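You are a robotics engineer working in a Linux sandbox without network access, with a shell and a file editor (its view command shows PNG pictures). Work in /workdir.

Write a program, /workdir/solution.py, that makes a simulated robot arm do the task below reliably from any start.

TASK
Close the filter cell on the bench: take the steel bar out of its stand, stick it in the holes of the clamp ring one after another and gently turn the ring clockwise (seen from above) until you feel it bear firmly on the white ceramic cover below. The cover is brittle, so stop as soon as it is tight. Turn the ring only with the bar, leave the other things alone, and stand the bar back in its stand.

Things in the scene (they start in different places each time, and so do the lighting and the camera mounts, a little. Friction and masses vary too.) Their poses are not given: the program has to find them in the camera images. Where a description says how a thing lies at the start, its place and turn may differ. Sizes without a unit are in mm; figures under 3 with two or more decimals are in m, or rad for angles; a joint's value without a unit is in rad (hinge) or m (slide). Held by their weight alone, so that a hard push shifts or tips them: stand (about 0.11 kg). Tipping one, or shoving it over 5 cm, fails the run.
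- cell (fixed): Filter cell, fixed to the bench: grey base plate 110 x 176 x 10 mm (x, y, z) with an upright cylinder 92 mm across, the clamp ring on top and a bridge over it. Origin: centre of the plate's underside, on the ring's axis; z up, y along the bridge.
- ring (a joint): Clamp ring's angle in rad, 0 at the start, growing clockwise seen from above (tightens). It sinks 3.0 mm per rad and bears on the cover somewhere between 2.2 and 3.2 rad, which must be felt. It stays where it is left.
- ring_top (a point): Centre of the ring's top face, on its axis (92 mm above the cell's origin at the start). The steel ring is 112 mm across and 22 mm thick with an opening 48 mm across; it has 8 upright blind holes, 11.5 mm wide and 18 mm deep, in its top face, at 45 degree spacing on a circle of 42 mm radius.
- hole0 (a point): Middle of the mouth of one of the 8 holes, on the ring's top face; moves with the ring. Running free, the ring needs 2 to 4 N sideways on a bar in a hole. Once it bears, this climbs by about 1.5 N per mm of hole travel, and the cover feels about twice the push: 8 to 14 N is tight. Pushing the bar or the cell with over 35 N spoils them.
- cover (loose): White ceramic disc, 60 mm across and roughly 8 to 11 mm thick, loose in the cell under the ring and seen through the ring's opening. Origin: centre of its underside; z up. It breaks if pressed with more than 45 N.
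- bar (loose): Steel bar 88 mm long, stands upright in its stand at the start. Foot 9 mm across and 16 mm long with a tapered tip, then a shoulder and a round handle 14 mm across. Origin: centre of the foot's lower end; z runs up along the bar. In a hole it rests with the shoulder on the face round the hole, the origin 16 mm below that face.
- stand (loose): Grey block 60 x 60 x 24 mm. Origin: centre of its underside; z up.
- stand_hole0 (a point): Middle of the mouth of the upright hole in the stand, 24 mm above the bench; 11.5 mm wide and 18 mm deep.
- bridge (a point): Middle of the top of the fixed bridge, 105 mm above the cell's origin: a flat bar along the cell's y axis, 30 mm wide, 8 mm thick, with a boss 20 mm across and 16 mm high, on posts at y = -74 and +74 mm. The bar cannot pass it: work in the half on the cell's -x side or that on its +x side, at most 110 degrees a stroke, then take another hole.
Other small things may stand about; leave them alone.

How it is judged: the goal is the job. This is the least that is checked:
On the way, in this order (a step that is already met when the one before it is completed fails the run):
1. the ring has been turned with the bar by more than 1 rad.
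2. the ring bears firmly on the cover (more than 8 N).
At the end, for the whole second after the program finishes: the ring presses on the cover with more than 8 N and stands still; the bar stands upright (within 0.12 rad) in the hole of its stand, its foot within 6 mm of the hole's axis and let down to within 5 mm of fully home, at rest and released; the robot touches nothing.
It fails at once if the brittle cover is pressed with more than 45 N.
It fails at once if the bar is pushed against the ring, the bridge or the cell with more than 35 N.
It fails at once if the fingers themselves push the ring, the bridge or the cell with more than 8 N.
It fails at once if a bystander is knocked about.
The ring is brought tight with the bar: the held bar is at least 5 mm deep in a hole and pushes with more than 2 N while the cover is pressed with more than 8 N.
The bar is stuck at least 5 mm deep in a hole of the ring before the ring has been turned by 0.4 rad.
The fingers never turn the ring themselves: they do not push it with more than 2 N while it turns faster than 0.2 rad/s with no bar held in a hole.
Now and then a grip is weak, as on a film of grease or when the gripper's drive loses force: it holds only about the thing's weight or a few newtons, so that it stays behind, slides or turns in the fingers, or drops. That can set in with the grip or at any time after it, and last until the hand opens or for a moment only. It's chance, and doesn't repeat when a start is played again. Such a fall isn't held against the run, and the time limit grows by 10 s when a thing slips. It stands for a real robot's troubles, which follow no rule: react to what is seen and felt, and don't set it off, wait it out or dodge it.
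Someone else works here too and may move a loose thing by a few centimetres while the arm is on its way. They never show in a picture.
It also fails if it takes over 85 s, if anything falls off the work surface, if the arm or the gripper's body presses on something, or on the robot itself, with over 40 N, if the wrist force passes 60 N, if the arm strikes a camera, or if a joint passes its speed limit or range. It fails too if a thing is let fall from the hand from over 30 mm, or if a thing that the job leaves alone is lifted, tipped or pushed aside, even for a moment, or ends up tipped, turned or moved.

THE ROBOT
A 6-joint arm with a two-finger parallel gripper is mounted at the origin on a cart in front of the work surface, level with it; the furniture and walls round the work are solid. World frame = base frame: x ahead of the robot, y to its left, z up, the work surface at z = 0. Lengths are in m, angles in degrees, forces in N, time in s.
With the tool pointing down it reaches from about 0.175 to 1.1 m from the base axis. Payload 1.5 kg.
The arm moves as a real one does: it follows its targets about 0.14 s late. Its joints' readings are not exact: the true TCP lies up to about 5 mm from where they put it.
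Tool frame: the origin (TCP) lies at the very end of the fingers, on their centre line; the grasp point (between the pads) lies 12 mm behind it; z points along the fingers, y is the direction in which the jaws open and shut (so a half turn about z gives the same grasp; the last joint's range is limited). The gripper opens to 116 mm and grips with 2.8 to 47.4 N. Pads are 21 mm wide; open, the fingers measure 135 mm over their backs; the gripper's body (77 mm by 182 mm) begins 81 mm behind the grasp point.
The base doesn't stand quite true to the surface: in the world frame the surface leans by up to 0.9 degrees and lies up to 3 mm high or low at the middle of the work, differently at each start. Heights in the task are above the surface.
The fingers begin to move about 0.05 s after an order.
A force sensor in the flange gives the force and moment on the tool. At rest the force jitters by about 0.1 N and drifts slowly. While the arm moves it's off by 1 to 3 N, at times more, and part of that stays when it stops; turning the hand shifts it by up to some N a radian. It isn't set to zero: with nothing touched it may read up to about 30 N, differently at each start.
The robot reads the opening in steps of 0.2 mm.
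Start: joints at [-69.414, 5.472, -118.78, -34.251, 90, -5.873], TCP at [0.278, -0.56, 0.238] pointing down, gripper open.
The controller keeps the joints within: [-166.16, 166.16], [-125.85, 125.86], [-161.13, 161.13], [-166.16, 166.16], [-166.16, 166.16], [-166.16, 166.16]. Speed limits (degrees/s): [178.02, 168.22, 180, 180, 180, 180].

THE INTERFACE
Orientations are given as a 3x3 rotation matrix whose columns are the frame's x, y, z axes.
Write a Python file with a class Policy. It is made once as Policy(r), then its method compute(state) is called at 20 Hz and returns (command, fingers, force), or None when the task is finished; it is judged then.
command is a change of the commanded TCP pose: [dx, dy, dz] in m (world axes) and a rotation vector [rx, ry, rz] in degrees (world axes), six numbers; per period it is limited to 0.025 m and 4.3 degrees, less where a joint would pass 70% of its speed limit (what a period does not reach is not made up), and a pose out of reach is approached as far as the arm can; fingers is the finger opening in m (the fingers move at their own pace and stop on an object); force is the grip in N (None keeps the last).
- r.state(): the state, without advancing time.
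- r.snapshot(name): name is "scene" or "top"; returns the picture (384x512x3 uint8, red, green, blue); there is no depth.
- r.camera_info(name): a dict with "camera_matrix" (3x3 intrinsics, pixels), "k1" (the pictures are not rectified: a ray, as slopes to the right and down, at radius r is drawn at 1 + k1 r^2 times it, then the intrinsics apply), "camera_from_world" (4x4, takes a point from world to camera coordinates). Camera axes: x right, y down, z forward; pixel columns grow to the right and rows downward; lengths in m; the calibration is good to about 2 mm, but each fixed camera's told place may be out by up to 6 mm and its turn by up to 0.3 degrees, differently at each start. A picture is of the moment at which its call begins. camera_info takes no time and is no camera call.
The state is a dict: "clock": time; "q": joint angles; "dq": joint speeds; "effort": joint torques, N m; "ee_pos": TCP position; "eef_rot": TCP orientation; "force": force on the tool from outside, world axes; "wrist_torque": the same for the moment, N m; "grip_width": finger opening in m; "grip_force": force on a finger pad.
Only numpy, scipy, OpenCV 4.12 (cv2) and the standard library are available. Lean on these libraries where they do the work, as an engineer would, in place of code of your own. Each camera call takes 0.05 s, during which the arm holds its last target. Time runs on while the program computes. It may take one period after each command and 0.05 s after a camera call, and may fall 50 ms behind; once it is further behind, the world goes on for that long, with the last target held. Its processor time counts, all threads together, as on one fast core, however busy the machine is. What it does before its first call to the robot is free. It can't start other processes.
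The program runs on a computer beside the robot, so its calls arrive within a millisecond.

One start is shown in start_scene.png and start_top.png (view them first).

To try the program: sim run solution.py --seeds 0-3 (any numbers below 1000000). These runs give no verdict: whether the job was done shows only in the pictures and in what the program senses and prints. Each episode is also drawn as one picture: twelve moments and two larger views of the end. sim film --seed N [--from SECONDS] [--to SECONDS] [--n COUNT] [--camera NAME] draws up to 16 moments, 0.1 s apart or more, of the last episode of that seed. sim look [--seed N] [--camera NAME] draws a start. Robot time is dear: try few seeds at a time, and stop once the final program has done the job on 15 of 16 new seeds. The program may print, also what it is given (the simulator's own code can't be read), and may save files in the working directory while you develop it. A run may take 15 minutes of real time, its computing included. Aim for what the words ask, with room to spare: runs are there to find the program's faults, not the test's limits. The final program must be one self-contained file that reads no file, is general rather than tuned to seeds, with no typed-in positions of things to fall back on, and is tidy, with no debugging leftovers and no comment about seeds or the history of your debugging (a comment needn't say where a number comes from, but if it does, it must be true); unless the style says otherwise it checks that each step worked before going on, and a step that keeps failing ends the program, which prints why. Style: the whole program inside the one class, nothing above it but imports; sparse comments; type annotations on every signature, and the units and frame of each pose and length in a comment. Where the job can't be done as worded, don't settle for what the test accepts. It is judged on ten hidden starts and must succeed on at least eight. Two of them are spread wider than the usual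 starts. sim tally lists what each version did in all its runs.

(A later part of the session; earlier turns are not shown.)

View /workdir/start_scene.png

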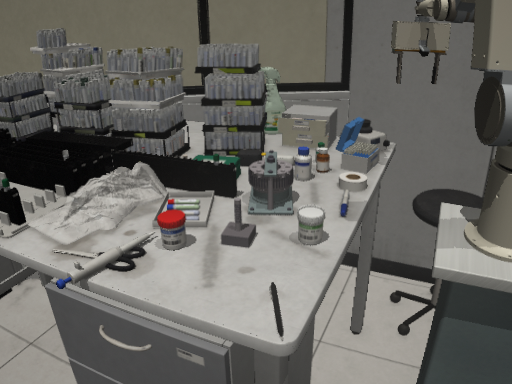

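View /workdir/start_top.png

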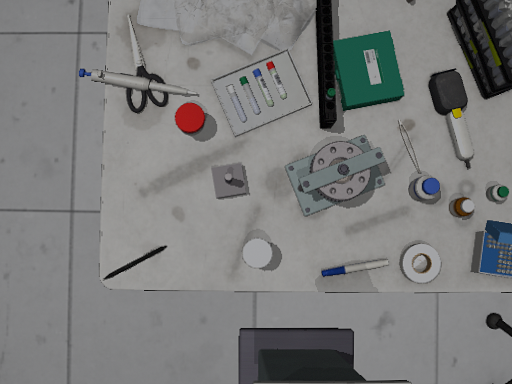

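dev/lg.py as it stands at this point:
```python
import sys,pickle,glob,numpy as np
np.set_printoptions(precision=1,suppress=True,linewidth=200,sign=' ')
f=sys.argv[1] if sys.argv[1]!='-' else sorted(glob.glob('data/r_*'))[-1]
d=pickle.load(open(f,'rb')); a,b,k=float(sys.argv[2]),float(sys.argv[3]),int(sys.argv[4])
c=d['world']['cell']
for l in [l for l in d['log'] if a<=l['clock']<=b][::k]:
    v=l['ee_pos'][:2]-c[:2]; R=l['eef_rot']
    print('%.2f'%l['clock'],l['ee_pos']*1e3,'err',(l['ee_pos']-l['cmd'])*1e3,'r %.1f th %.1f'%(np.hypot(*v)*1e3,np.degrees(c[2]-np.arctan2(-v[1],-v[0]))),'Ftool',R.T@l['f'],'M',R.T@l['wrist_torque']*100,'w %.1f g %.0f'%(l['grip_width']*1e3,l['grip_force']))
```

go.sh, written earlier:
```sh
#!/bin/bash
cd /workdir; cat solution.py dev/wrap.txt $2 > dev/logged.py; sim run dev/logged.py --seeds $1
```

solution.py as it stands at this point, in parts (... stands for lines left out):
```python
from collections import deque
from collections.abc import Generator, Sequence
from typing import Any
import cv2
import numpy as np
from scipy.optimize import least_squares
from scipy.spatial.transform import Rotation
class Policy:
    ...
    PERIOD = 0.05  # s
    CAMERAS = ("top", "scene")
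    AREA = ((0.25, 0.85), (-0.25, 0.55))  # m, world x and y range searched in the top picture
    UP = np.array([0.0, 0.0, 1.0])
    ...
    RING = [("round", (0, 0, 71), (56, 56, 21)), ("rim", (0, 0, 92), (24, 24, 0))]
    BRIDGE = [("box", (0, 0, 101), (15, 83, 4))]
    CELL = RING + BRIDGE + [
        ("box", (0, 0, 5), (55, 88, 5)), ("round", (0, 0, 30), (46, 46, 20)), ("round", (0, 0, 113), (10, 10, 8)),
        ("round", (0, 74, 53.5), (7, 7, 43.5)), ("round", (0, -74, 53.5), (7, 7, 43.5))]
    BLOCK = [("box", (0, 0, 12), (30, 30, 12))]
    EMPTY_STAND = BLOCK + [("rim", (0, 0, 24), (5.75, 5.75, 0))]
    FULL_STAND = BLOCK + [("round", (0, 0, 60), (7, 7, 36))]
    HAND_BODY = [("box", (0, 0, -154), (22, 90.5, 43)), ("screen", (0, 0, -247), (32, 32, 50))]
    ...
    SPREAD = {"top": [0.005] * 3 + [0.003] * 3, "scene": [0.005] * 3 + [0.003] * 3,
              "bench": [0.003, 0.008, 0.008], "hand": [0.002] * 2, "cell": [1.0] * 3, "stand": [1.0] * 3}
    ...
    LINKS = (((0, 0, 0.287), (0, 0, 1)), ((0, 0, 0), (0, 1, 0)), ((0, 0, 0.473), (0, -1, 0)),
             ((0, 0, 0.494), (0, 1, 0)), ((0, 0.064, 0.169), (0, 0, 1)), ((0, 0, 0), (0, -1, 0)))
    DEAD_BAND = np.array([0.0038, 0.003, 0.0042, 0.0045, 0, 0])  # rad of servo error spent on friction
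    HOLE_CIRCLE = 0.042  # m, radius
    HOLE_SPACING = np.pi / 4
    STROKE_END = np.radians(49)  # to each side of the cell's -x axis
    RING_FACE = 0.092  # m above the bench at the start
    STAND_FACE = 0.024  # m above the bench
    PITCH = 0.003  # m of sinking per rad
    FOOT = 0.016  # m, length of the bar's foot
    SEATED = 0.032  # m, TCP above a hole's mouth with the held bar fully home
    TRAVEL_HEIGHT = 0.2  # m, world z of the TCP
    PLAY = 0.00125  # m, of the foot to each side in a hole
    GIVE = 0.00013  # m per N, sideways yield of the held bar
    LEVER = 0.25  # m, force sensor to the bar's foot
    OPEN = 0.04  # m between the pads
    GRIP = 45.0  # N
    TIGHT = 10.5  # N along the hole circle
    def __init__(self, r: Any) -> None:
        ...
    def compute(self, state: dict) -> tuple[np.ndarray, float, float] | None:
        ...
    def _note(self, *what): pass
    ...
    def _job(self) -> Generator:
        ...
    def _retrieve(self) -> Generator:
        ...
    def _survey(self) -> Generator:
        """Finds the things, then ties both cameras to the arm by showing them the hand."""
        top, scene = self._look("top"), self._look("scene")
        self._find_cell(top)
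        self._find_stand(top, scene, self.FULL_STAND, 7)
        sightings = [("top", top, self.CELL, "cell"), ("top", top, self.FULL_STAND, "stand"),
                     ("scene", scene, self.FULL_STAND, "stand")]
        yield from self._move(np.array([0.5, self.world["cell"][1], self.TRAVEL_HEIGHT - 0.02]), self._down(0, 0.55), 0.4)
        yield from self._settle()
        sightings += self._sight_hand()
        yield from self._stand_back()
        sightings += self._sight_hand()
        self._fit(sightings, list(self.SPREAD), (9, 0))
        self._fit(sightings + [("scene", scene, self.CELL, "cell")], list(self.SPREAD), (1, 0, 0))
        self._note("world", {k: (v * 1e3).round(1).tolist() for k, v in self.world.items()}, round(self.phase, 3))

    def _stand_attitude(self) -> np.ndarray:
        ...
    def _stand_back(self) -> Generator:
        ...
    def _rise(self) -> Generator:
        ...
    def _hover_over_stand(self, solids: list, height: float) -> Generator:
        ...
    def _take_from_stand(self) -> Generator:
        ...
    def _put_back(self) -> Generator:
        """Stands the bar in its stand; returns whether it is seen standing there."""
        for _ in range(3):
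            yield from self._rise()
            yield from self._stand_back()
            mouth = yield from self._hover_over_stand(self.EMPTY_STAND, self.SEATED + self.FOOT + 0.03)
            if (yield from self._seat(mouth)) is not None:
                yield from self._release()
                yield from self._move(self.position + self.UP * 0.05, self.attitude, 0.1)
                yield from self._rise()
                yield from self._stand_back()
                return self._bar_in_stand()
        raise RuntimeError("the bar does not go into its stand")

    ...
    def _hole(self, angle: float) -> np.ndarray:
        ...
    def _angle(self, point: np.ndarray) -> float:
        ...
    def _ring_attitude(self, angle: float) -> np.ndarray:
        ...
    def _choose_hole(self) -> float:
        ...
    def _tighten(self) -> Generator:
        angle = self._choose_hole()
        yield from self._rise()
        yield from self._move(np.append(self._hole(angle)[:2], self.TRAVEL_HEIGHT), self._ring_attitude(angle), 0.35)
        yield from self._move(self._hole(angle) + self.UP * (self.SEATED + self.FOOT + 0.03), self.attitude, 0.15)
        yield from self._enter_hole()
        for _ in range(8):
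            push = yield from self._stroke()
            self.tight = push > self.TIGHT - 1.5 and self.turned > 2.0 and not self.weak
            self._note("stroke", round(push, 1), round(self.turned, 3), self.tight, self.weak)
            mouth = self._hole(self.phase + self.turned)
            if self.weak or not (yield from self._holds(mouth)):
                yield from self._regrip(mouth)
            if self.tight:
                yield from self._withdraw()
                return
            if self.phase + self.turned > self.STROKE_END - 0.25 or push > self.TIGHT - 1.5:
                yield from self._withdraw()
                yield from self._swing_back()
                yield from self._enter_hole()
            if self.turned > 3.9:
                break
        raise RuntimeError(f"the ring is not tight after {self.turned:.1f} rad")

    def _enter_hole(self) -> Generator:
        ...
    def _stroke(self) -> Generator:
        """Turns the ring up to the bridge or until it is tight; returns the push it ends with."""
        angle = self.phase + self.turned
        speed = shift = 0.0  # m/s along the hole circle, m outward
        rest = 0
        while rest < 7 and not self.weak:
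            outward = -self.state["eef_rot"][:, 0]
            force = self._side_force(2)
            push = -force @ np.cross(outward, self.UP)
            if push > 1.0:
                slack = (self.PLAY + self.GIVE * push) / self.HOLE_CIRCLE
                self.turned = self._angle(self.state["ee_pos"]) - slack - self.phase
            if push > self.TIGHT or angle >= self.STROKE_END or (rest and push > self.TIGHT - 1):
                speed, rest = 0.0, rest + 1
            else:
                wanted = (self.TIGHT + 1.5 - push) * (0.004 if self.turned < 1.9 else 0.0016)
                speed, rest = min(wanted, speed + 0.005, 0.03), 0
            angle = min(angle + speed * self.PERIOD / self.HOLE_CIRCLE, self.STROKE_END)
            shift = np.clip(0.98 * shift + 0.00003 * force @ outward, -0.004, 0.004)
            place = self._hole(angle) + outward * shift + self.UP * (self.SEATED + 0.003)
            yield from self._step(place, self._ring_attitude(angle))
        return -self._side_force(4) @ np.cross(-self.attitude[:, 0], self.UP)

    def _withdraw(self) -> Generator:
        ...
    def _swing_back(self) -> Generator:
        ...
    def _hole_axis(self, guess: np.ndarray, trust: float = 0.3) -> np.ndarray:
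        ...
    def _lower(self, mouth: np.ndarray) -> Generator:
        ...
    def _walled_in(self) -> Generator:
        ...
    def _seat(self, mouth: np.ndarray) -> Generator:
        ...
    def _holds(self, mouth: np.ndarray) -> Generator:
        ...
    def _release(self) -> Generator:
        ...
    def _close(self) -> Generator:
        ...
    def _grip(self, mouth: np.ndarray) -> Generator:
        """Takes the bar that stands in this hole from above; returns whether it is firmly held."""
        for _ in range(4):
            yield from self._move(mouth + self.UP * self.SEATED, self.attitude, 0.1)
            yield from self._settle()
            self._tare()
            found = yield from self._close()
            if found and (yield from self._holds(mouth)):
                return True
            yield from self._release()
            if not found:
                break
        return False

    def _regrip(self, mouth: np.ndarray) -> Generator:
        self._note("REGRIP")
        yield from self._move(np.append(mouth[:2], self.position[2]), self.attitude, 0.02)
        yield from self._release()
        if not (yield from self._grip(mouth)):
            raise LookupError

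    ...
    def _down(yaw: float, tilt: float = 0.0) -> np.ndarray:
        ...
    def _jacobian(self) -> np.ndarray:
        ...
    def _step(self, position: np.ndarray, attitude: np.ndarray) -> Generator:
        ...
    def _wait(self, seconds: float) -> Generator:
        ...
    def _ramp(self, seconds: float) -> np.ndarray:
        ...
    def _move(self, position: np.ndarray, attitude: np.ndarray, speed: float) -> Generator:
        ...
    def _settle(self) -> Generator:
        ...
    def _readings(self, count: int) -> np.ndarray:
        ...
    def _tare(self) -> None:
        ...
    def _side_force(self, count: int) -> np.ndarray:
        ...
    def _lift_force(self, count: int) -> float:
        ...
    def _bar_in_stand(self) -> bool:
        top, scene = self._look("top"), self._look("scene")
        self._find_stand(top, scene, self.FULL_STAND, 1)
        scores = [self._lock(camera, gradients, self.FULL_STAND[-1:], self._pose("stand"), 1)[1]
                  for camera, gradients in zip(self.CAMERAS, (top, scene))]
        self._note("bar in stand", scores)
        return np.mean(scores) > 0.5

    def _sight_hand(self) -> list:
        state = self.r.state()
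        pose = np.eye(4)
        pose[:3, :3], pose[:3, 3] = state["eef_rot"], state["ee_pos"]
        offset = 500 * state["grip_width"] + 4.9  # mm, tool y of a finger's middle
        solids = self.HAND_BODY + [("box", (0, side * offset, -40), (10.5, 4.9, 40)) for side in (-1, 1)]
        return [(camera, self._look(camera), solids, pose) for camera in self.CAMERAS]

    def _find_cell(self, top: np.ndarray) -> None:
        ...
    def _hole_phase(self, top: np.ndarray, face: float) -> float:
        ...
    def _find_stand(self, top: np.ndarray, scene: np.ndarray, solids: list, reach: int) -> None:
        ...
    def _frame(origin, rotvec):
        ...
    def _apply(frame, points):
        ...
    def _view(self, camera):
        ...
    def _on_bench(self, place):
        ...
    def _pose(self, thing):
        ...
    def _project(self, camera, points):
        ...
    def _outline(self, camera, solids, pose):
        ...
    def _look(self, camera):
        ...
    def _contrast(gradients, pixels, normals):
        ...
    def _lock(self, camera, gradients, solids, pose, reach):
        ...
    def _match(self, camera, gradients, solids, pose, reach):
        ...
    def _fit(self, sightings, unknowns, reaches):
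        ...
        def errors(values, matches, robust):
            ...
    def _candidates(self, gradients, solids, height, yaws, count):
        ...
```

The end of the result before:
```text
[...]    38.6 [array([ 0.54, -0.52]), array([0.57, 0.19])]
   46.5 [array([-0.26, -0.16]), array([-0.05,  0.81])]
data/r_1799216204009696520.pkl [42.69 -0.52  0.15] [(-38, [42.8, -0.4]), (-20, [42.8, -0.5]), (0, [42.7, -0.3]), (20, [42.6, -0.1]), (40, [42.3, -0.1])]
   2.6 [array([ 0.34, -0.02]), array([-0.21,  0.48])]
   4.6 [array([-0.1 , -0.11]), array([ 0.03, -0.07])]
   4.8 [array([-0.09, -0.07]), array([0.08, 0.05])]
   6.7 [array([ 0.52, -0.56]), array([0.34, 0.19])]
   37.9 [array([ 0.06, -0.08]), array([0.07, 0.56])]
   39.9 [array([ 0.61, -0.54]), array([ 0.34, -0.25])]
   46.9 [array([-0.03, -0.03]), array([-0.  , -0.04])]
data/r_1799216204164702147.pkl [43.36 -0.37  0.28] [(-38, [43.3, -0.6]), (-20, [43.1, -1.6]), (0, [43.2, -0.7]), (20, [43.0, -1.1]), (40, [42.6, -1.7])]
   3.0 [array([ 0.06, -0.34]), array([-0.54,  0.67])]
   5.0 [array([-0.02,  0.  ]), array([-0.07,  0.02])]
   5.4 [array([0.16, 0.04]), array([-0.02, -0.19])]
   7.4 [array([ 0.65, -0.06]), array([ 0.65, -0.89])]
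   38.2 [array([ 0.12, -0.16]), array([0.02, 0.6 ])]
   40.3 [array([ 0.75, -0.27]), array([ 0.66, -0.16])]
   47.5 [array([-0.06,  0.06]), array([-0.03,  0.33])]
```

```bash
cd /workdir; python3 dev/lg.py data/r_1799216199108451646.pkl 16 31 3; python3 - <<'E'
import pickle,glob,numpy as np
for f in sorted(glob.glob('data/r_*'))[-4:]:
    L=pickle.load(open(f,'rb'))['log']
    k=int(np.argmax([(l['eef_rot'].T@l['f'])[1] for l in L]))
    F=np.mean([l['force'] for l in L[k-1:k+4]],0); f1=np.mean([l['f'] for l in L[k-1:k+4]],0)
    j=[i for i in range(k+10,k+100) if np.linalg.norm(L[i]['f'][:2])<.25][:8]
    print(np.linalg.norm((F-np.mean([L[i]['force'] for i in j],0))[:2]),np.linalg.norm(f1[:2]))
E
```

```text
16.02 [506.3 -29.5 126.5] err [ 0.2 -0.5 -2.1] r 42.4 th -46.1 Ftool [-2.8 -4.7 -9.4] M [119.7 -70.   -3.3] w 13.1 g 45
16.18 [505.2 -29.3 127.1] err [-0.8 -0.3 -1.5] r 43.0 th -44.9 Ftool [ 0.4  1.2  1.7] M [-28.1  11.   -1.9] w 13.1 g 45
16.32 [506.5 -29.8 129.8] err [ 0.6 -1.7  0.2] r 42.6 th -46.6 Ftool [-0.1 -0.   0.6] M [ 1.9 -2.1 -0.6] w 13.1 g 45
16.48 [506.8 -29.4 130.9] err [ 2.9 -3.5  1.2] r 42.0 th -46.5 Ftool [-1.5  0.2  2.3] M [ -4.1 -36.1  -0.9] w 13.1 g 45
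16.62 [505.6 -27.9 131.7] err [ 4.6 -5.4  2. ] r 41.8 th -43.9 Ftool [-1.1  5.7  2.8] M [-141.7  -27.8   -1.4] w 13.1 g 45
16.77 [502.7 -25.  131.6] err [ 4.2 -6.1  2.2] r 41.8 th -38.3 Ftool [-0.2  4.2  4.3] M [-103.4   -4.3    1. ] w 13.1 g 45
16.93 [500.2 -21.4 131.4] err [ 3.7 -6.5  2.3] r 41.6 th -32.2 Ftool [-0.5  4.4  3.4] M [-109.3  -11.8    1. ] w 13.1 g 45
17.07 [498.  -17.4 131.1] err [ 3.1 -6.8  2.2] r 41.4 th -26.0 Ftool [-0.6  4.5  4.1] M [-111.   -14.8    0.4] w 13.1 g 45
17.23 [496.3 -13.3 130.8] err [ 2.4 -7.   2.2] r 41.2 th -19.7 Ftool [-0.4  4.6  4.5] M [-113.    -9.4    0.6] w 13.1 g 45
17.38 [494.9  -9.  130.5] err [ 1.8 -7.2  2.2] r 41.0 th -13.5 Ftool [-0.3  4.5  3.9] M [-111.3   -8.1    2.4] w 13.1 g 45
17.52 [494.1  -4.5 130.1] err [ 1.1 -7.3  2.2] r 40.8 th -7.1 Ftool [-0.3  4.5  2.1] M [-111.4   -8.4    1.6] w 13.1 g 45
17.68 [493.7  -0.  129.8] err [ 0.4 -7.3  2.2] r 40.7 th -0.8 Ftool [-0.2  4.5  3.6] M [-112.3   -5.4    2.8] w 13.1 g 45
17.82 [ 493.7    4.5  129.7] err [-0.5 -7.2  2.4] r 40.7 th 5.5 Ftool [ 0.6  4.5  3.1] M [-110.5   16.6    0.2] w 13.1 g 45
17.98 [ 494.2    9.   129.3] err [-1.3 -7.1  2.3] r 40.7 th 11.9 Ftool [ 0.7  4.3  0.9] M [-107.    17.8    2.9] w 13.1 g 45
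18.12 [ 495.3   13.4  128.9] err [-2.  -6.8  2.3] r 40.6 th 18.3 Ftool [ 0.6  4.4 -0.2] M [-108.3   15.     3.2] w 13.1 g 45
18.27 [ 497.    17.6  128.6] err [-2.5 -6.5  2.3] r 40.4 th 24.7 Ftool [ 0.1  4.4 -0.1] M [-109.6    2.6    1.5] w 13.1 g 45
18.43 [ 499.    21.7  128.2] err [-3.1 -6.1  2.3] r 40.3 th 31.2 Ftool [ 0.   4.3 -1. ] M [-105.8    0.4    2.4] w 13.1 g 45
18.57 [ 501.5   25.5  127.8] err [-3.6 -5.7  2.3] r 40.2 th 37.7 Ftool [ 0.1  4.2 -0.8] M [-104.     1.5    1.6] w 13.1 g 45
18.73 [ 504.3   29.   127.5] err [-2.  -3.4  2.3] r 40.2 th 44.2 Ftool [ 0.1  4.2 -1.8] M [-103.6    2.5    1.9] w 13.1 g 45
18.88 [ 505.9   30.8  127. ] err [-0.4 -1.6  2. ] r 40.3 th 47.5 Ftool [ 0.2  3.  -1.7] M [-73.9   5.8   2.6] w 13.1 g 45
19.02 [ 506.1   31.   126.4] err [-0.2 -1.4  1.4] r 40.3 th 48.0 Ftool [ 0.1  3.5 -2. ] M [-86.9   2.2   1.7] w 13.1 g 45
19.18 [ 506.2   31.2  126. ] err [ 1.6  1.5  3.1] r 40.4 th 48.2 Ftool [ 0.1  3.7 -0.8] M [-90.6   3.    0.9] w 13.1 g 45
19.32 [ 506.1   30.5  125.3] err [ 1.7  0.   3.4] r 39.9 th 47.5 Ftool [-1.8  0.3 -0.7] M [ -5.4 -45.9   1. ] w 13.1 g 45
19.48 [ 505.    30.6  123.1] err [ 0.6  0.   2. ] r 40.8 th 46.3 Ftool [-0.1  0.   0.9] M [ 0.2 -1.5  0.7] w 13.1 g 45
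19.62 [ 504.5   30.6  122. ] err [ 0.2  0.   1.8] r 41.1 th 46.0 Ftool [-0.2  0.3 -1. ] M [-6.5 -5.7  0.6] w 13.1 g 45
19.77 [ 504.8   30.5  121.8] err [ 0.  -0.2 -2.1] r 40.8 th 46.2 Ftool [-2.5  2.8 -6.5] M [-70.3 -63.4   1.1] w 13.1 g 45
19.93 [ 503.7   30.5  123. ] err [-1.1 -0.2 -0.9] r 41.7 th 45.1 Ftool [-0.2  0.   1.6] M [ 0.3 -5.3  2.2] w 13.1 g 45
20.07 [ 505.2   30.3  125.2] err [ 1.1  0.3 -2. ] r 40.4 th 46.4 Ftool [-0.2  0.1  1.4] M [-0.4 -3.5  3.2] w 13.1 g 45
20.23 [ 504.6   29.6  127.1] err [ 0.4 -0.5 -4.9] r 40.3 th 45.0 Ftool [-0.1  0.1  0.8] M [-0.1 -2.9  0.9] w 13.1 g 45
20.38 [ 504.3   29.5  131.9] err [ 0.1 -0.6 -5. ] r 40.5 th 44.5 Ftool [-0.1  0.   1.2] M [ 1.1 -1.9  2. ] w 13.1 g 45
20.52 [ 504.8   29.4  137.3] err [ 0.6 -0.6 -4.5] r 40.1 th 45.0 Ftool [-0.  -0.   0.6] M [ 2.  -0.7 -0. ] w 13.1 g 45
20.68 [ 504.6   29.4  141.9] err [ 0.4 -0.6 -3.2] r 40.2 th 44.8 Ftool [-0.1  0.   0.4] M [-0.  -1.3  1.1] w 13.1 g 45
20.82 [ 504.8   29.4  146. ] err [ 0.7 -0.6  1. ] r 40.1 th 45.0 Ftool [-0.1  0.   0.4] M [ 1.1 -1.8  1.1] w 13.1 g 45
20.98 [ 504.7   29.4  146.4] err [ 1.3  0.1  1.4] r 40.1 th 44.9 Ftool [-0.1  0.1  0.8] M [-0.3 -1.5  1. ] w 13.1 g 45
21.12 [ 504.7   28.9  146.4] err [ 3.1  1.9  1.4] r 39.8 th 44.4 Ftool [-0.2 -0.   1.1] M [ 1.2 -3.7  0.6] w 13.1 g 45
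21.27 [ 503.5   26.8  146.6] err [ 4.5  3.8  1.5] r 39.4 th 40.9 Ftool [-0.2 -0.   1.5] M [ 2.1 -3.8 -0.5] w 13.1 g 45
21.43 [ 500.8   23.3  146.4] err [ 4.5  5.9  1.4] r 39.5 th 34.5 Ftool [-0.2 -0.   0.6] M [ 1.6 -3.6  2.7] w 13.1 g 45
21.57 [ 498.1   18.   146.4] err [ 3.9  7.6  1.4] r 39.6 th 25.9 Ftool [-0.1 -0.   0.5] M [ 2.  -1.6  1.5] w 13.1 g 45
21.73 [ 495.7   11.3  146.4] err [ 2.4  8.8  1.4] r 39.7 th 15.6 Ftool [-0.1 -0.1 -1.3] M [ 2.6 -3.3  0.5] w 13.1 g 45
21.88 [ 494.4    3.5  146.4] err [ 0.4  9.2  1.4] r 40.0 th 4.3 Ftool [-0.2 -0.   0.3] M [ 1.2 -3.7  1.9] w 13.1 g 45
22.02 [494.4  -4.6 146.4] err [-1.7  8.6  1.4] r 40.6 th -7.3 Ftool [-0.1 -0.1  1.2] M [ 2.8 -1.   1.3] w 13.1 g 45
22.18 [495.6 -12.3 146.3] err [-3.5  7.2  1.3] r 41.4 th -18.1 Ftool [-0.1 -0.   1.7] M [ 1.7 -1.7  1. ] w 13.1 g 45
22.32 [498.7 -19.1 146.5] err [-3.7  5.1  1.5] r 41.6 th -28.5 Ftool [-0.1 -0.   1.2] M [ 1.5 -2.7  0.4] w 13.1 g 45
22.48 [502.  -24.3 146.6] err [-3.1  3.1  1.6] r 41.9 th -37.0 Ftool [-0.1 -0.   0.3] M [ 1.2 -1.9  0.3] w 13.1 g 45
22.62 [505.  -28.  146.6] err [-1.8  1.   1.6] r 42.2 th -43.4 Ftool [-0.1  0.   0.3] M [ 0.9 -1.5 -0.1] w 13.1 g 45
22.77 [507.1 -30.  146.7] err [-0.1 -0.7  1.7] r 42.3 th -47.3 Ftool [-0.1 -0.   0.1] M [ 1.6 -1.8  1. ] w 13.1 g 45
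22.93 [507.8 -30.3 146.7] err [ 0.6 -1.   1.7] r 42.1 th -48.3 Ftool [-0.  -0.   0.3] M [ 2.  -0.  -1.9] w 13.1 g 45
23.07 [507.6 -30.1 146.1] err [ 0.4 -0.8  1.1] r 42.1 th -47.9 Ftool [-0.  -0.1  0.1] M [ 2.8 -0.5 -2.9] w 13.1 g 45
23.23 [507.5 -30.  145.8] err [ 0.4 -0.9  2.9] r 42.0 th -47.8 Ftool [-0. -0. -0.] M [ 2.2 -0.6 -1.1] w 13.1 g 45
23.38 [508.2 -30.1 144.8] err [ 1.2 -1.1  4. ] r 41.7 th -48.6 Ftool [ 0.  -0.  -0.1] M [ 2.1  0.   0. ] w 13.1 g 45
23.52 [507.4 -29.9 142.1] err [ 0.6 -1.   3.4] r 42.1 th -47.6 Ftool [-0.1 -0.   0.5] M [ 2.2 -1.9 -0.8] w 13.1 g 45
23.68 [506.6 -29.2 139.5] err [-0.3 -0.4  2.9] r 42.0 th -46.1 Ftool [-0.  -0.   0.2] M [ 2.1 -0.4 -1.8] w 13.1 g 45
23.82 [506.8 -28.9 137.6] err [-0.2 -0.   3.1] r 41.7 th -46.0 Ftool [-0.  -0.   0.3] M [ 2.3 -0.8 -0.2] w 13.1 g 45
23.98 [507.  -29.  135.6] err [-0.1 -0.   3.2] r 41.6 th -46.3 Ftool [-0.2 -0.1  0.1] M [ 3.6 -4.8  0.2] w 13.1 g 45
24.12 [507.  -29.  133.6] err [ 0.8  0.5  3.2] r 41.6 th -46.3 Ftool [-1.7  0.1 -0.7] M [  0.3 -43.4  -0.7] w 13.1 g 45
24.27 [506.5 -29.4 131.5] err [ 0.5  0.4  3.3] r 42.2 th -46.2 Ftool [ 0.   0.  -0.5] M [ 1.6  0.3 -0.5] w 13.1 g 45
24.43 [506.1 -29.9 129.4] err [ 0.1 -0.1  3.3] r 42.9 th -46.2 Ftool [-0.  -0.   0.6] M [ 2.  -0.6 -0.2] w 13.1 g 45
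24.57 [506.1 -30.3 127.4] err [ 0.1 -0.5  3.3] r 43.1 th -46.6 Ftool [-0.  -0.   0.6] M [ 2.2 -1.3 -1.4] w 13.1 g 45
24.73 [506.2 -30.2 125.3] err [ 0.1 -0.5  2.9] r 43.1 th -46.6 Ftool [-0. -0.  0.] M [ 2.5 -0.6 -0.3] w 13.1 g 45
24.88 [506.1 -30.2 123.3] err [ 0.1 -0.6  1.9] r 43.1 th -46.5 Ftool [ 0.  -0.1  0.1] M [ 3.4  0.   0.8] w 13.1 g 45
25.02 [506.2 -30.2 122.4] err [ 0.1 -0.7  1.9] r 43.1 th -46.6 Ftool [-0.   0.   0.1] M [ 1.2 -0.5 -0.5] w 13.1 g 45
25.18 [506.5 -30.3 121.9] err [ 0.6 -0.4 -2. ] r 42.9 th -47.0 Ftool [-1.7 -3.3 -6.8] M [ 84.3 -44.3   0.1] w 13.1 g 45
25.32 [506.4 -30.3 122.2] err [ 0.5 -0.4 -1.6] r 43.0 th -46.9 Ftool [ 0.1  0.1 -0.5] M [-0.5  2.  -0.2] w 13.1 g 45
25.48 [505.6 -30.7 124.4] err [-0.7 -1.2 -0.5] r 43.8 th -46.4 Ftool [ 0.  -0.1  0.4] M [ 4.1 -0.   0.6] w 13.1 g 45
25.62 [506.4 -30.7 125.7] err [ 1.7 -2.8  0.8] r 43.3 th -47.3 Ftool [-0.1 -0.   1.4] M [ 2.3 -3.1 -1.8] w 13.1 g 45
25.77 [506.6 -29.1 127. ] err [ 4.7 -4.4  2.1] r 41.9 th -46.0 Ftool [-1.8  1.1  0.9] M [-26.6 -44.7   0.5] w 13.1 g 45
25.93 [504.2 -26.9 127.3] err [ 5.  -5.7  2.5] r 42.0 th -41.6 Ftool [-0.5  4.9  3.5] M [-120.3  -11.9    0.4] w 13.1 g 45
26.07 [501.3 -23.5 127.1] err [ 4.3 -6.1  2.5] r 41.9 th -35.5 Ftool [-0.   4.4  3.4] M [-108.4   -0.3    2.1] w 13.1 g 45
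26.23 [499.  -19.7 126.8] err [ 3.7 -6.4  2.5] r 41.7 th -29.4 Ftool [-0.1  4.5  3.6] M [-111.    -2.1    0. ] w 13.1 g 45
26.38 [497.  -15.7 126.4] err [ 2.9 -5.9  2.5] r 41.5 th -23.3 Ftool [ 0.   4.6  4. ] M [-112.9    1.     2.8] w 13.1 g 45
26.52 [495.6 -11.9 126.1] err [ 1.9 -3.9  2.4] r 41.3 th -17.6 Ftool [ 0.1  3.9  2.3] M [-94.5   1.9   3.5] w 13.1 g 45
26.68 [495.1  -9.8 125.9] err [ 1.8 -3.7  2.4] r 41.2 th -14.6 Ftool [-0.8  4.   0.4] M [-98.2 -19.8   3.1] w 13.1 g 45
26.82 [494.6  -8.  125.8] err [ 1.8 -3.7  2.4] r 41.0 th -12.0 Ftool [-0.9  3.9 -0.3] M [-94.2 -22.5   2.7] w 13.1 g 45
26.98 [494.2  -6.2 125.6] err [ 1.7 -3.9  2.4] r 41.0 th -9.4 Ftool [-0.6  4.   0.4] M [-97.8 -14.9   2.2] w 13.1 g 45
27.12 [493.9  -4.2 125.5] err [ 1.5 -3.8  2.3] r 41.0 th -6.7 Ftool [-0.4  4.  -0.1] M [-97.9  -9.9   1.2] w 13.1 g 45
27.27 [493.7  -2.3 125.3] err [ 1.4 -3.8  2.3] r 40.9 th -3.9 Ftool [-0.3  3.9  0.7] M [-96.6  -8.5   1.8] w 13.1 g 45
27.43 [493.6  -0.3 125.2] err [ 1.2 -3.8  2.4] r 40.9 th -1.2 Ftool [ 0.1  4.   0.9] M [-99.1   2.    2.8] w 13.1 g 45
27.57 [ 493.5    1.6  125.1] err [ 0.9 -3.8  2.4] r 40.9 th 1.5 Ftool [ 0.4  4.1  3. ] M [-99.4  11.    2.6] w 13.1 g 45
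27.73 [ 493.5    3.4  125.2] err [ 0.7 -3.8  2.6] r 40.9 th 4.1 Ftool [ 0.6  4.3  3.2] M [-106.5   15.     3.3] w 13.1 g 45
27.88 [ 493.6    5.1  125. ] err [ 0.4 -3.9  2.5] r 40.9 th 6.4 Ftool [ 0.2  5.2  1. ] M [-127.3    6.1    2.4] w 13.1 g 45
28.02 [ 493.7    6.6  124.7] err [ 0.3 -3.9  2.4] r 40.9 th 8.5 Ftool [-0.   6.4 -1.4] M [-157.4   -1.5    1.2] w 13.1 g 45
28.18 [ 494.     7.7  124.7] err [ 0.4 -3.9  2.4] r 40.7 th 10.1 Ftool [-1.1  7.9 -1.9] M [-194.3  -27.3    1.8] w 13.1 g 45
28.32 [ 494.2    8.7  124.6] err [ 0.4 -3.8  2.4] r 40.7 th 11.5 Ftool [-1.3  8.8 -2.8] M [-218.1  -31.9    0.8] w 13.1 g 45
28.48 [ 494.3    9.4  124.5] err [ 0.5 -3.7  2.4] r 40.7 th 12.5 Ftool [-1.2  9.9 -4. ] M [-243.8  -29.8    2.8] w 13.1 g 45
28.62 [ 494.4    9.9  124.5] err [ 0.5 -3.7  2.4] r 40.7 th 13.2 Ftool [-1.1 10.4 -3.4] M [-258.   -28.6    0.8] w 13.1 g 45
28.77 [ 494.5   10.2  124.5] err [ 0.6 -3.5  2.4] r 40.7 th 13.7 Ftool [-1.  10.9 -3.8] M [-270.1  -26.2    1.2] w 13.1 g 45
28.93 [ 494.4   10.4  124.5] err [ 0.6 -3.3  2.4] r 40.7 th 14.0 Ftool [-0.9 11.1 -3.6] M [-275.   -21.9    2.2] w 13.1 g 45
29.07 [ 494.4   10.4  124.5] err [ 1.3  2.6  3.1] r 40.8 th 13.9 Ftool [-0.8 11.  -3.6] M [-273.   -19.4   -1.3] w 13.1 g 45
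29.23 [ 494.6    9.5  124.4] err [ 1.6  1.5  4.7] r 40.4 th 12.7 Ftool [-2.4  2.2 -0.1] M [-52.8 -59.8   0.7] w 13.1 g 45
29.38 [ 494.     8.   121.9] err [ 1.2 -0.2  3.1] r 40.8 th 10.5 Ftool [-0.  -0.   0.1] M [ 3.  -1.4  2.4] w 13.1 g 45
29.52 [ 492.8    8.1  119.6] err [ 0.  -0.1  1.7] r 41.9 th 10.5 Ftool [-0.   0.   0.2] M [ 2.  -1.2  0.6] w 13.1 g 45
29.68 [ 493.1    8.1  119. ] err [-0.1 -0.3 -2.1] r 41.7 th 10.5 Ftool [-3.3  1.  -7.5] M [-22.1 -83.    0.2] w 13.1 g 45
29.82 [ 492.1    8.2  119.4] err [-1.1 -0.2 -1.7] r 42.7 th 10.4 Ftool [-0.1  0.1  0.6] M [ 0.4 -2.7  1.5] w 13.1 g 45
29.98 [ 493.5    8.1  122. ] err [ 0.4  0.2 -0.7] r 41.3 th 10.5 Ftool [-0.1 -0.   0.5] M [ 2.7 -1.9  0.5] w 13.1 g 45
30.12 [ 493.2    7.4  122.8] err [ 0.1 -0.5 -4.8] r 41.5 th 9.5 Ftool [-0.   0.1  0.5] M [ 0.8 -0.8  0.7] w 13.1 g 45
30.27 [ 493.4    7.1  127.4] err [ 0.3 -0.8 -5. ] r 41.2 th 9.1 Ftool [-0.1  0.1  1. ] M [ 0.8 -1.9  1.4] w 13.1 g 45
30.43 [ 493.9    7.   133. ] err [ 0.8 -0.9 -4.3] r 40.7 th 9.1 Ftool [-0.1  0.   1. ] M [ 1.4 -2.5  2.1] w 13.1 g 45
30.57 [ 493.6    7.   137.4] err [ 0.5 -0.8 -4.7] r 41.1 th 9.1 Ftool [-0.1  0.   1.2] M [ 1.1 -2.1  1.8] w 13.1 g 45
30.73 [ 493.5    7.   142. ] err [ 0.4 -0.8 -0.1] r 41.1 th 9.1 Ftool [-0.1 -0.   0.7] M [ 2.8 -2.4  2.6] w 13.1 g 45
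30.88 [ 493.7    7.   143.5] err [ 0.6 -0.8 -7.1] r 40.9 th 9.1 Ftool [-0.1  0.1  0.7] M [ 0.4 -2.   2.3] w 13.1 g 45
10.797828887417705 11.050816088684064
6.387865217541404 6.426743039645496
10.520155648886098 10.262514334297034
11.012298343044232 10.899727371213665
```

```bash
cd /workdir; python3 - <<'E'
s=open('solution.py').read()
s=s.replace('''self.TRAVEL_HEIGHT - 0.02]), self._down(0, 0.55), 0.4)
        yield from self._settle()
        sightings += self._sight_hand()
        yield from self._stand_back()
        sightings += self._sight_hand()
''','''self.TRAVEL_HEIGHT]), self._down(0, 0.55), 0.45)
        sightings += yield from self._show_hand()
        yield from self._stand_back()
        sightings += yield from self._show_hand()
''')
s=s.replace('''    def _sight_hand(self) -> list:
''','''    def _show_hand(self) -> Generator:
        """Returns sightings of the hand, made after a short descent so that the joints' backlash lies as at work."""
        yield from self._move(self.position - self.UP * 0.03, self.attitude, 0.12)
        yield from self._settle()
''')
s=s.replace('''            if self.weak or not (yield from self._holds(mouth)):
''','''            yield from self._step(np.append(mouth[:2], self.position[2]), self._ring_attitude(self.phase + self.turned))
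            yield from self._wait(0.3)
            if self.weak or not (yield from self._holds(mouth)):
''').replace("(self.SEATED + 0.003)","(self.SEATED + 0.002)")
s=s.replace('''        yield from self._move(np.append(mouth[:2], self.position[2]), self.attitude, 0.02)
        yield from self._release()''','''        yield from self._release()''')
open('solution.py','w').write(s)
E
dev/go.sh 4-11 | grep -v "stand scores\|picture"
```

```text
seed 4: ran (45.85 s, 0.95 s of it while the program computed)
  peaks (forces smoothed over 0.04 s; joint_speed as a share of its limit): {'wrist_N': 10.99, 'joint_speed': 0.62}
  printed:
    5.3 world {'top': [-2.4, 2.8, 4.5, -4.9, 0.6, 6.6], 'scene': [1.5, -0.3, -1.4, -0.1, 0.9, 0.1], 'bench': [3.3, -4.8, 8.9], 'hand': [2.1, -1.6], 'cell': [556.7, 7.5, -3.5], 'stand': [464.1, 199.8, 684.4]} 0.009
    5.3 stand shift [-0.08  0.12 -3.41]
    7.3 hover check [0 0] 0.7650079
    9.2 gripped 0.013244 28 [-0.53  1.16  0.  ]
    11.6 gripped 0.013072 45 [-0.09  0.46  0.  ]
    12.0 contact [ 1.04 -0.08  0.43] place [-0.48  0.12] [-1.15 -0.23 -0.01] 7.5
    17.4 contact [ 0.24  0.15 14.01] place [-0.37 -0.16] [-2.21 -1.19 -0.01] 4.7
    19.3 contact [ 0.47 -1.61  0.49] place [ 0.83 -1.34] [-2.45  0.7  -0.  ] 6.0
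    22.4 stroke 3.6 1.565 False False
    23.2 contact [-0.53 -0.88  0.23] place [-0.98 -0.62] [-1.1   0.61 -0.  ] 5.4
    24.4 withdrawn [-1.49 -1.32]
    28.5 contact [ 0.32 -1.56  0.02] place [ 0.08 -1.12] [-2.23  0.37 -0.  ] 6.4
    32.5 stroke 10.9 2.57 True False
    33.3 contact [-0.59 -0.68  0.15] place [-1.12 -0.98] [-0.95  0.71 -0.  ] 4.1
    34.5 withdrawn [-1.13 -1.79]
    36.1 stand shift [ 0.67 -1.42 -2.83]
    37.8 hover check [0 0] 0.76888806
    41.4 contact [-0.65  1.81  0.45] place [-0.65  1.45] [-2.16 -0.61 -0.  ] 7.0
    44.3 bar in stand [np.float32(0.8732145), np.float32(0.78251356)]
    data/r_1799216345848246505.pkl
seed 5: stopped at 95.01 s: out of time (95.01 s, 0.74 s of it while the program computed)
  peaks (forces smoothed over 0.04 s; joint_speed as a share of its limit): {'wrist_N': 17.94, 'joint_speed': 0.56}
  printed:
    5.9 world {'top': [-0.3, 1.0, 1.0, -2.2, 0.5, 2.4], 'scene': [-1.7, -0.5, 0.7, -0.8, -0.8, -1.4], 'bench': [0.7, 7.6, -0.9], 'hand': [2.8, -1.6], 'cell': [481.1, 134.8, 302.7], 'stand': [579.4, 244.0, 534.3]} -0.004
    5.9 stand shift [ 0.07 -0.09  0.07]
    8.2 hover check [0 0] 0.8074554
    10.0 gripped 0.013072 45 [ 0.01 -0.    0.  ]
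    10.3 contact [ 0.49 -0.15  0.62] place [-0.33 -0.14] [-2.51 -0.39 -0.01] 7.0
    15.4 contact [-13.75 -10.82  15.59] place [-14.23 -10.66] [-1.79  0.11 -0.  ] 4.5
    16.3 contact [ 0.44 -0.22 15.57] place [-0.27 -0.71] [-1.69 -0.12 -0.01] 5.2
    18.0 walled False
    21.1 contact [-3.56 -2.61 -0.18] place [-3.69 -1.68] [-0.99 -0.04 -0.  ] 5.1
    24.2 stroke 3.2 1.575 False False
    24.9 contact [ 1.96 -0.9   0.27] place [ 2.69 -0.58] [-1.33 -0.54 -0.  ] 8.2
    26.1 withdrawn [ 4.21 -1.24]
    26.6 CAUGHT 0.8117851102526653
    27.9 contact [ 5.1  -3.   16.03] place [ 4.83 -2.87] [-1.86 -1.02 -0.  ] 7.2
    28.8 contact [ 3.87 -1.21 16.16] place [ 3.9  -1.12] [-0.91 -1.15 -0.  ] 14.8
    30.2 walled False
    31.1 contact [ 3.82 -1.46 15.98] place [ 4.01 -1.41] [-0.45 -0.7  -0.  ] 10.2
    32.4 contact [ 3.7  -1.65 14.02] place [ 3.84 -1.43] [-1.99  0.08 -0.  ] 7.9
    34.5 contact [ 6.53 -2.39  4.08] place [ 3.98 -1.86] [-6.21  1.9  -0.02] 4.5
    35.8 walled True
    35.8 REGRIP
    37.2 gripped 0.013760000000000001 9 [-0.04  0.02 -0.  ]
    39.8 gripped 0.013072 45 [ 0.13  0.34 -0.  ]
    40.2 contact [ 0.7  -0.23  0.43] place [-0.83 -0.02] [-3.44  1.22 -0.02] 4.7
    41.1 stroke 3.3 1.624 False False
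    41.9 contact [ 0.12 -0.24  0.32] place [0. 0.] [-1.37 -0.37 -0.  ] 5.8
    43.1 withdrawn [0. 0.]
    44.5 CAUGHT 0.12360375568643953
    45.8 contact [-3.3  -3.87 15.83] place [-3.95 -4.09] [-1.9  -0.86 -0.  ] 4.9
    46.7 contact [ 0.63 -1.26 15.74] place [-0.11 -1.42] [-2.3  -0.54 -0.01] 7.1
    48.1 walled False
    49.2 contact [-0.98 -1.97 15.7 ] place [-1.86 -2.05] [-3.14  0.16 -0.01] 7.9
    50.3 contact [-0.41 -2.63 15.69] place [-0.94 -2.74] [-2.25 -0.44 -0.01] 4.9
    51.4 contact [ 0.57 -2.89 15.33] place [-0.62 -2.89] [-3.26  0.52 -0.01] 7.2
    52.4 contact [ 0.07 -1.59 15.58] place [-0.83 -1.83] [-2.76 -0.37 -0.01] 7.5
    53.5 contact [-0.36 -1.97 15.71] place [-1.05 -2.02] [-2.81 -0.43 -0.01] 9.7
    54.6 contact [-0.59 -1.75 15.71] place [-1.46 -1.9 ] [-3.33 -0.17 -0.01] 9.1
    55.8 contact [-0.61 -1.88 15.74] place [-1.5  -2.07] [-3.44 -0.05 -0.01] 8.8
    57.0 contact [-0.17 -2.67 15.73] place [-0.83 -2.83] [-2.81 -0.23 -0.01] 8.2
    58.3 contact [-0.84 -3.48 13.07] place [-1.82 -3.15] [-2.94  1.16 -0.01] 5.4
    60.6 contact [-1.21 -2.82 -0.21] place [-1.65 -3.72] [-0.71 -1.27 -0.  ] 6.4
    63.3 stroke 3.3 2.382 False False
    64.2 contact [ 1.21 -0.14  0.47] place [0.56 0.15] [-1.61 -0.79 -0.01] 7.8
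    65.4 withdrawn [ 0.57 -0.48]
    66.7 CAUGHT 0.06367421732056436
    68.0 contact [-3.46 -3.83 15.88] place [-4.3  -4.11] [-2.5  -0.71 -0.01] 6.3
    68.9 contact [ 0.65 -1.26 15.9 ] place [-0.22 -1.4 ] [-2.72 -0.44 -0.01] 8.9
    70.3 walled False
    71.5 contact [-1.07 -2.12 15.81] place [-1.96 -2.16] [-3.15  0.44 -0.01] 8.0
    72.6 contact [-0.34 -2.48 15.7 ] place [-0.87 -2.6 ] [-1.96 -0.44 -0.01] 4.4
    73.7 contact [ 0.49 -2.88 15.26] place [-0.66 -2.82] [-2.73  0.43 -0.01] 6.2
    74.8 contact [ 0.23 -1.58 15.61] place [-0.91 -1.66] [-3.4   0.07 -0.01] 7.9
    75.8 contact [-0.34 -1.65 15.81] place [-1.13 -1.76] [-3.09 -0.4  -0.01] 10.1
    76.9 contact [-0.57 -1.77 15.8 ] place [-1.39 -1.93] [-3.32 -0.16 -0.01] 9.6
    78.2 contact [-0.58 -1.94 15.82] place [-1.46 -2.14] [-3.31 -0.02 -0.01] 9.4
    79.3 contact [-0.16 -2.7  15.79] place [-0.81 -2.84] [-2.67 -0.39 -0.01] 7.1
    81.8 contact [-3.33 -3.38 -0.17] place [-2.81 -3.27] [-1.45 -0.15 -0.  ] 10.3
    data/r_1799216370554586491.pkl
    85.4 stroke 11.0 2.893 True False
    86.1 contact [ 0.88 -1.23  0.54] place [ 1.38 -0.99] [-0.85  0.02 -0.  ] 7.6
    87.3 withdrawn [ 1.27 -1.89]
    89.0 stand shift [-0.89  0.79 16.91]
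    91.0 hover check [0 0] 0.83784896
    93.4 contact [-12.98 -13.54  16.43] place [-13.59 -13.53] [-3.   -0.21 -0.01] 6.9
    94.4 contact [ 0.97 -0.3  16.34] place [-0.27 -1.16] [-3.72 -0.81 -0.02] 10.6
seed 6: ran (45.1 s, 0.9 s of it while the program computed)
  peaks (forces smoothed over 0.04 s; joint_speed as a share of its limit): {'wrist_N': 11.59, 'joint_speed': 0.61}
  printed:
    5.7 world {'top': [1.1, -0.4, -4.5, -2.5, 0.8, 1.1], 'scene': [-1.8, -0.2, -1.7, 0.1, 0.2, -0.1], 'bench': [4.0, -0.5, 5.0], 'hand': [2.6, -1.2], 'cell': [544.1, 75.6, -150.9], 'stand': [529.1, 293.9, 465.1]} -0.017
    5.7 stand shift [ 0.03 -0.01 -3.17]
    7.8 hover check [0 0] 0.77262694
    9.6 gripped 0.013072 45 [-0.78  1.12  0.  ]
    9.9 contact [0.39 0.12 0.66] place [-0.79  0.57] [-2.32 -0.28 -0.01] 5.6
    16.5 contact [ 0.17 -0.58  0.1 ] place [0. 0.] [-1.28  0.15 -0.  ] 5.3
    19.6 stroke 3.3 1.596 False False
    20.5 contact [-0.89  0.82  0.14] place [-1.6   1.02] [-1.78 -0.06 -0.  ] 5.6
    21.7 withdrawn [-3.   -0.25]
    25.8 contact [-0.42 -0.83 -0.05] place [-0.66 -0.51] [-1.9   0.39 -0.  ] 5.7
    30.1 stroke 11.0 2.676 True False
    30.9 contact [-1.02 -0.85  0.26] place [-1.61 -0.36] [-1.05  0.67 -0.  ] 5.3
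    32.1 withdrawn [-2.01 -0.35]
    34.0 stand shift [ 0.02 -2.54 -1.03]
    35.9 hover check [0 0] 0.8239266
    38.5 contact [ 0.66 -0.28 14.12] place [-0.32  0.27] [-1.98  1.46 -0.  ] 5.0
    40.3 contact [-0.12  0.06  0.74] place [ 0.69 -0.05] [-0.1  -0.21  0.  ] 6.8
    43.5 bar in stand [np.float32(0.83144236), np.float32(0.6890666)]
    data/r_1799216339865683244.pkl
seed 7: ran (48.04 s, 0.49 s of it while the program computed)
  peaks (forces smoothed over 0.04 s; joint_speed as a share of its limit): {'wrist_N': 17.23, 'joint_speed': 0.69}
  printed:
    5.8 world {'top': [0.7, 1.1, 2.6, -0.4, 0.4, -1.8], 'scene': [4.1, 2.8, 5.9, -1.7, 4.1, -1.0], 'bench': [0.1, 3.7, 0.6], 'hand': [2.0, -1.2], 'cell': [525.5, 151.4, 42.0], 'stand': [404.5, 218.2, 2.8]} 0.004
    5.8 stand shift [ -0.18   0.31 -12.55]
    7.6 hover check [0 0] 0.7270558
    9.5 gripped 0.013072 34 [-0.65  1.2  -0.01]
    10.1 contact [ 9.59 -0.17 -2.19] place [5.6  0.72] [-4.27  1.57 -0.07] 10.7
    11.9 gripped 0.013072 45 [ 0.02 -0.9  -0.  ]
    12.0 contact [ 3.86 -0.51 -0.12] place [0. 0.] [-0.24 -1.03 -0.01] 6.7
    16.9 contact [ 2.44  0.06 15.91] place [0. 0.] [-0.88 -0.   -0.01] 5.0
    17.8 contact [ 5.81 -0.73 15.84] place [0. 0.] [-1.79 -0.76 -0.04] 9.7
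    19.2 walled False
    19.9 contact [ 4.87 -0.28 16.53] place [0. 0.] [-1.69  0.02 -0.02] 8.0
    20.9 contact [ 4.61 -0.34 16.52] place [0. 0.] [-1.28 -0.   -0.02] 8.5
    21.9 contact [ 5.1  -0.33 16.24] place [0. 0.] [-2.22 -0.12 -0.04] 10.7
    23.7 contact [ 5.75 -1.84  4.72] place [ 3.37 -1.65] [-5.44  0.37 -0.06] 4.2
    25.1 walled True
    25.1 REGRIP
    26.5 gripped 0.013072 45 [-0.89  1.02 -0.  ]
    26.9 contact [ 4.85 -0.74 -1.2 ] place [ 2.19 -0.17] [-10.61   1.86  -0.09] 7.4
    30.1 stroke 3.3 1.666 False False
    30.7 contact [ 5.49 -1.28  0.04] place [ 2.9  -1.29] [-6.45 -1.15 -0.02] 4.2
    31.9 withdrawn [ 3.65 -1.88]
    32.5 CAUGHT 1.0128950446704084
    33.3 contact [ 4.8  -5.02 21.22] place [0. 0.] [-8.17 -0.43 -0.  ] 4.0
    34.2 contact [ 5.74 -1.16 18.8 ] place [ 3.36 -1.3 ] [-7.44 -0.99 -0.04] 4.3
    35.6 walled False
    36.2 contact [ 2.17 -4.25 19.31] place [-0.5  -3.46] [-10.07   0.1   -0.04] 6.1
    37.2 contact [ 4.27 -5.33 20.87] place [ 1.01 -4.27] [-10.49  -0.23  -0.05] 4.9
    38.1 contact [ 7.08 -2.21 25.73] place [ 3.9  -2.58] [-7.09 -1.85 -0.06] 4.1
    39.5 walled False
    40.3 contact [ 8.54 -2.34 23.07] place [ 6.36 -1.99] [-7.42 -0.56 -0.02] 4.2
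    41.3 contact [ 6.96  0.19 25.83] place [ 4.33 -0.36] [-7.38 -0.94 -0.06] 4.3
    42.1 contact [ 5.41 -1.1  29.51] place [ 1.97 -0.13] [-9.72  0.26 -0.08] 5.8
    43.5 walled True
    43.5 REGRIP
    45.2 gripped 0.000516 0 [-0.04 -0.02  0.  ]
    45.6 LOST
    Stopped at 46.6 s: lost
    data/r_1799216340734603659.pkl
seed 8: ran (58.16 s, 1.01 s of it while the program computed)
  peaks (forces smoothed over 0.04 s; joint_speed as a share of its limit): {'wrist_N': 14.13, 'joint_speed': 0.55}
  printed:
    5.5 world {'top': [2.0, -0.9, 0.2, -3.3, 0.5, 5.2], 'scene': [-0.8, 1.4, -2.5, 2.1, 0.2, 1.6], 'bench': [2.7, 2.6, 0.9], 'hand': [2.1, -0.6], 'cell': [536.5, 48.4, 321.3], 'stand': [525.4, 330.0, 433.2]} -0.0
    5.5 stand shift [-0.    0.01 -0.89]
    7.8 hover check [0 0] 0.74270344
    9.6 gripped 0.013416 17 [-0.14  0.25  0.  ]
    12.1 gripped 0.013072 45 [0.06 0.03 0.  ]
    14.4 gripped 0.013072 45 [0.05 0.15 0.  ]
    14.8 contact [1.38 0.2  0.77] place [-0.21 -0.43] [-2.45 -0.86 -0.02] 6.2
    20.4 contact [ 0.23  0.28 17.45] place [0. 0.] [-0.86  0.18 -0.  ] 4.2
    21.4 contact [ 0.7  -0.69 15.32] place [0. 0.] [-0.08 -1.29 -0.  ] 4.6
    23.8 walled False
    24.5 contact [ 1.14 -0.51 17.61] place [-0.21 -0.05] [-3.33  0.65 -0.01] 8.5
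    25.5 contact [ 0.26 -0.1  17.82] place [0. 0.] [-2.19  0.16 -0.01] 9.6
    26.6 contact [ 0.04 -0.75 17.84] place [0. 0.] [-0.52  0.1  -0.  ] 4.1
    28.8 contact [ 2.97 -2.4   1.91] place [ 2.41 -1.89] [-0.96  0.08 -0.  ] 6.7
    31.9 stroke 3.5 1.578 False False
    32.8 contact [-0.28  1.01 -0.01] place [-0.63  1.48] [-1.38 -0.72 -0.  ] 6.3
    34.0 withdrawn [-0.99  0.57]
    37.0 contact [ 0.54  0.16 13.77] place [0. 0.] [-0.52 -1.28 -0.  ] 5.1
    38.9 contact [ 0.61 -0.74  0.1 ] place [ 0.94 -0.93] [-1.15  0.11 -0.  ] 5.7
    43.9 stroke 11.0 2.935 True False
    44.8 contact [-0.91  0.22  0.01] place [-0.93  0.78] [-2.03 -0.44 -0.  ] 7.3
    46.0 withdrawn [-1.08  0.06]
    47.7 stand shift [ 0.62 -0.15  1.57]
    49.7 hover check [0 0] 0.73876196
    53.2 contact [ 0.44 -0.42  0.83] place [0. 0.] [-1.9  -1.11 -0.  ] 6.2
    56.6 bar in stand [np.float32(0.82795507), np.float32(0.7605615)]
    data/r_1799216416366613237.pkl
seed 9: ran (45.44 s, 0.94 s of it while the program computed)
  peaks (forces smoothed over 0.04 s; joint_speed as a share of its limit): {'wrist_N': 10.88, 'joint_speed': 0.51}
  printed:
    5.4 world {'top': [-2.5, -4.4, 6.7, 0.2, 0.7, 5.8], 'scene': [3.1, 2.7, -0.3, -1.6, 3.4, 2.1], 'bench': [-0.1, -1.3, 5.8], 'hand': [1.8, -0.0], 'cell': [580.2, -23.0, 481.8], 'stand': [421.1, 251.1, 679.1]} -0.0
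    5.4 stand shift [-0.07  0.12 -1.41]
    7.4 hover check [0 0] 0.83463454
    9.2 gripped 0.013072 45 [0.06 0.02 0.  ]
    9.6 contact [ 0.54 -0.11  0.55] place [-0.27 -0.19] [-1.9  -0.79 -0.01] 7.7
    16.4 contact [-0.26 -1.61  1.93] place [-0.3  -0.98] [-1.58  0.26 -0.  ] 7.1
    19.5 stroke 3.4 1.561 False False
    20.4 contact [-1.02  0.9  -0.26] place [-1.16  1.69] [-0.72  0.11 -0.  ] 4.1
    21.6 withdrawn [-1.38  0.57]
    25.8 contact [-1.16 -0.01 -0.11] place [-1.27  0.35] [-2.7   0.39 -0.  ] 6.8
    29.6 stroke 10.9 2.529 True False
    30.0 contact [ 1.09 -1.54  4.47] place [0. 0.] [-5.61  1.29 -0.04] 4.8
    30.3 REGRIP
    31.8 gripped 0.013072 45 [-0.05 -0.29 -0.  ]
    32.4 contact [ 0.09 -0.47 -0.44] place [-1.64 -0.8 ] [-4.04  0.45 -0.01] 6.0
    33.5 withdrawn [-1.33 -0.35]
    35.5 stand shift [-0.96 -0.83  1.28]
    37.3 hover check [0 0] 0.83002514
    41.0 contact [-0.04  0.39  0.15] place [-0.4  -0.15] [-2.06 -1.26 -0.  ] 6.5
    43.9 bar in stand [np.float32(0.69851416), np.float32(0.8066979)]
    data/r_1799216395330835378.pkl
seed 10: ran (43.36 s, 0.86 s of it while the program computed)
  peaks (forces smoothed over 0.04 s; joint_speed as a share of its limit): {'wrist_N': 11.69, 'joint_speed': 0.64}
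  printed:
    5.6 world {'top': [0.9, 0.0, 5.4, -2.2, -2.0, 4.0], 'scene': [1.5, 0.9, -0.4, -1.9, 2.6, 0.6], 'bench': [2.7, 6.5, 3.9], 'hand': [3.3, -0.9], 'cell': [519.9, 17.8, -513.9], 'stand': [427.6, 200.4, 457.5]} -0.009
    5.6 stand shift [-0.41 -0.07 19.39]
    7.5 hover check [0 0] 0.71110815
    9.3 gripped 0.013072 45 [-0.18  0.6   0.  ]
    9.6 contact [ 0.62 -0.1   0.68] place [-0.47  0.08] [-1.64 -1.46 -0.01] 6.4
    15.9 contact [ 0.85 -1.43  1.02] place [ 0.63 -0.98] [-1.52  0.14 -0.  ] 5.7
    19.0 stroke 2.6 1.576 False False
    19.9 contact [ 1.72 -2.57 -0.11] place [ 1.89 -2.65] [-0.51  0.76 -0.  ] 4.1
    21.1 withdrawn [ 1.54 -4.22]
    25.4 contact [ 0.33 -0.93 -0.04] place [ 0.05 -0.55] [-1.25  0.1  -0.  ] 5.1
    29.6 stroke 10.6 2.668 True False
    30.4 contact [ 1.36 -2.25 -0.14] place [ 1.66 -2.17] [-2.4  -0.11 -0.  ] 10.2
    31.6 withdrawn [ 2.03 -2.8 ]
    33.7 stand shift [  0.61  -0.32 -20.76]
    35.4 hover check [0 0] 0.7530185
    38.9 contact [ 0.22 -0.22  0.7 ] place [0. 0.] [-0.98 -1.58 -0.  ] 5.8
    41.8 bar in stand [np.float32(0.87759644), np.float32(0.7278591)]
    data/r_1799216396854932932.pkl
seed 11: ran (55.92 s, 0.97 s of it while the program computed)
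  peaks (forces smoothed over 0.04 s; joint_speed as a share of its limit): {'wrist_N': 12.91, 'joint_speed': 0.45}
  printed:
    5.9 world {'top': [0.7, 7.7, 0.1, -2.2, 0.2, 1.8], 'scene': [3.4, 3.8, -3.3, 1.4, 2.5, -2.2], 'bench': [-0.7, -0.7, 4.4], 'hand': [1.3, 0.2], 'cell': [513.3, 10.2, -95.8], 'stand': [601.4, 398.1, 1064.8]} -0.009
    5.9 stand shift [-0.02  0.02 -0.2 ]
    8.4 hover check [0 0] 0.75147206
    10.2 gripped 0.013072 45 [0.01 0.06 0.  ]
    10.5 contact [ 0.36 -0.18  0.63] place [-0.34 -0.23] [-2.18 -0.87 -0.01] 6.5
    16.7 contact [ 0.31  0.27 16.08] place [0. 0.] [-1.45  0.38 -0.  ] 5.7
    18.8 contact [-0.7  -1.91  0.49] place [-1.17 -1.57] [-2.41  0.54 -0.  ] 6.1
    21.9 stroke 3.4 1.59 False False
    22.8 contact [ 0.2   1.3  -0.13] place [-0.02  1.91] [-2.07 -0.91 -0.  ] 6.9
    24.0 withdrawn [-0.63  1.25]
    28.2 contact [-0.89 -0.75 -0.08] place [-0.98 -0.45] [-2.11  0.3  -0.  ] 6.0
    33.4 stroke 5.1 3.153 False False
    34.2 contact [-0.04  1.04  0.03] place [-0.16  1.68] [-1.04 -0.39 -0.  ] 5.6
    35.4 withdrawn [-0.66  1.19]
    39.6 contact [ 0.94 -1.6   0.13] place [ 0.33 -1.21] [-2.17  0.57 -0.  ] 6.0
    41.2 stroke 10.7 3.194 True False
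    42.0 contact [ 0.27 -1.78  0.05] place [-0.06 -1.11] [-0.39  0.1  -0.  ] 4.5
    43.2 withdrawn [-0.2  -0.23]
    45.3 stand shift [-0.15 -0.24  0.03]
    47.4 hover check [-1  0] 0.75205153
    51.0 contact [-0.12  0.5   0.61] place [-0.54  0.12] [-2.95 -0.03 -0.  ] 5.6
    54.4 bar in stand [np.float32(0.82317185), np.float32(0.6619596)]
    data/r_1799216445697979111.pkl
8 run
```

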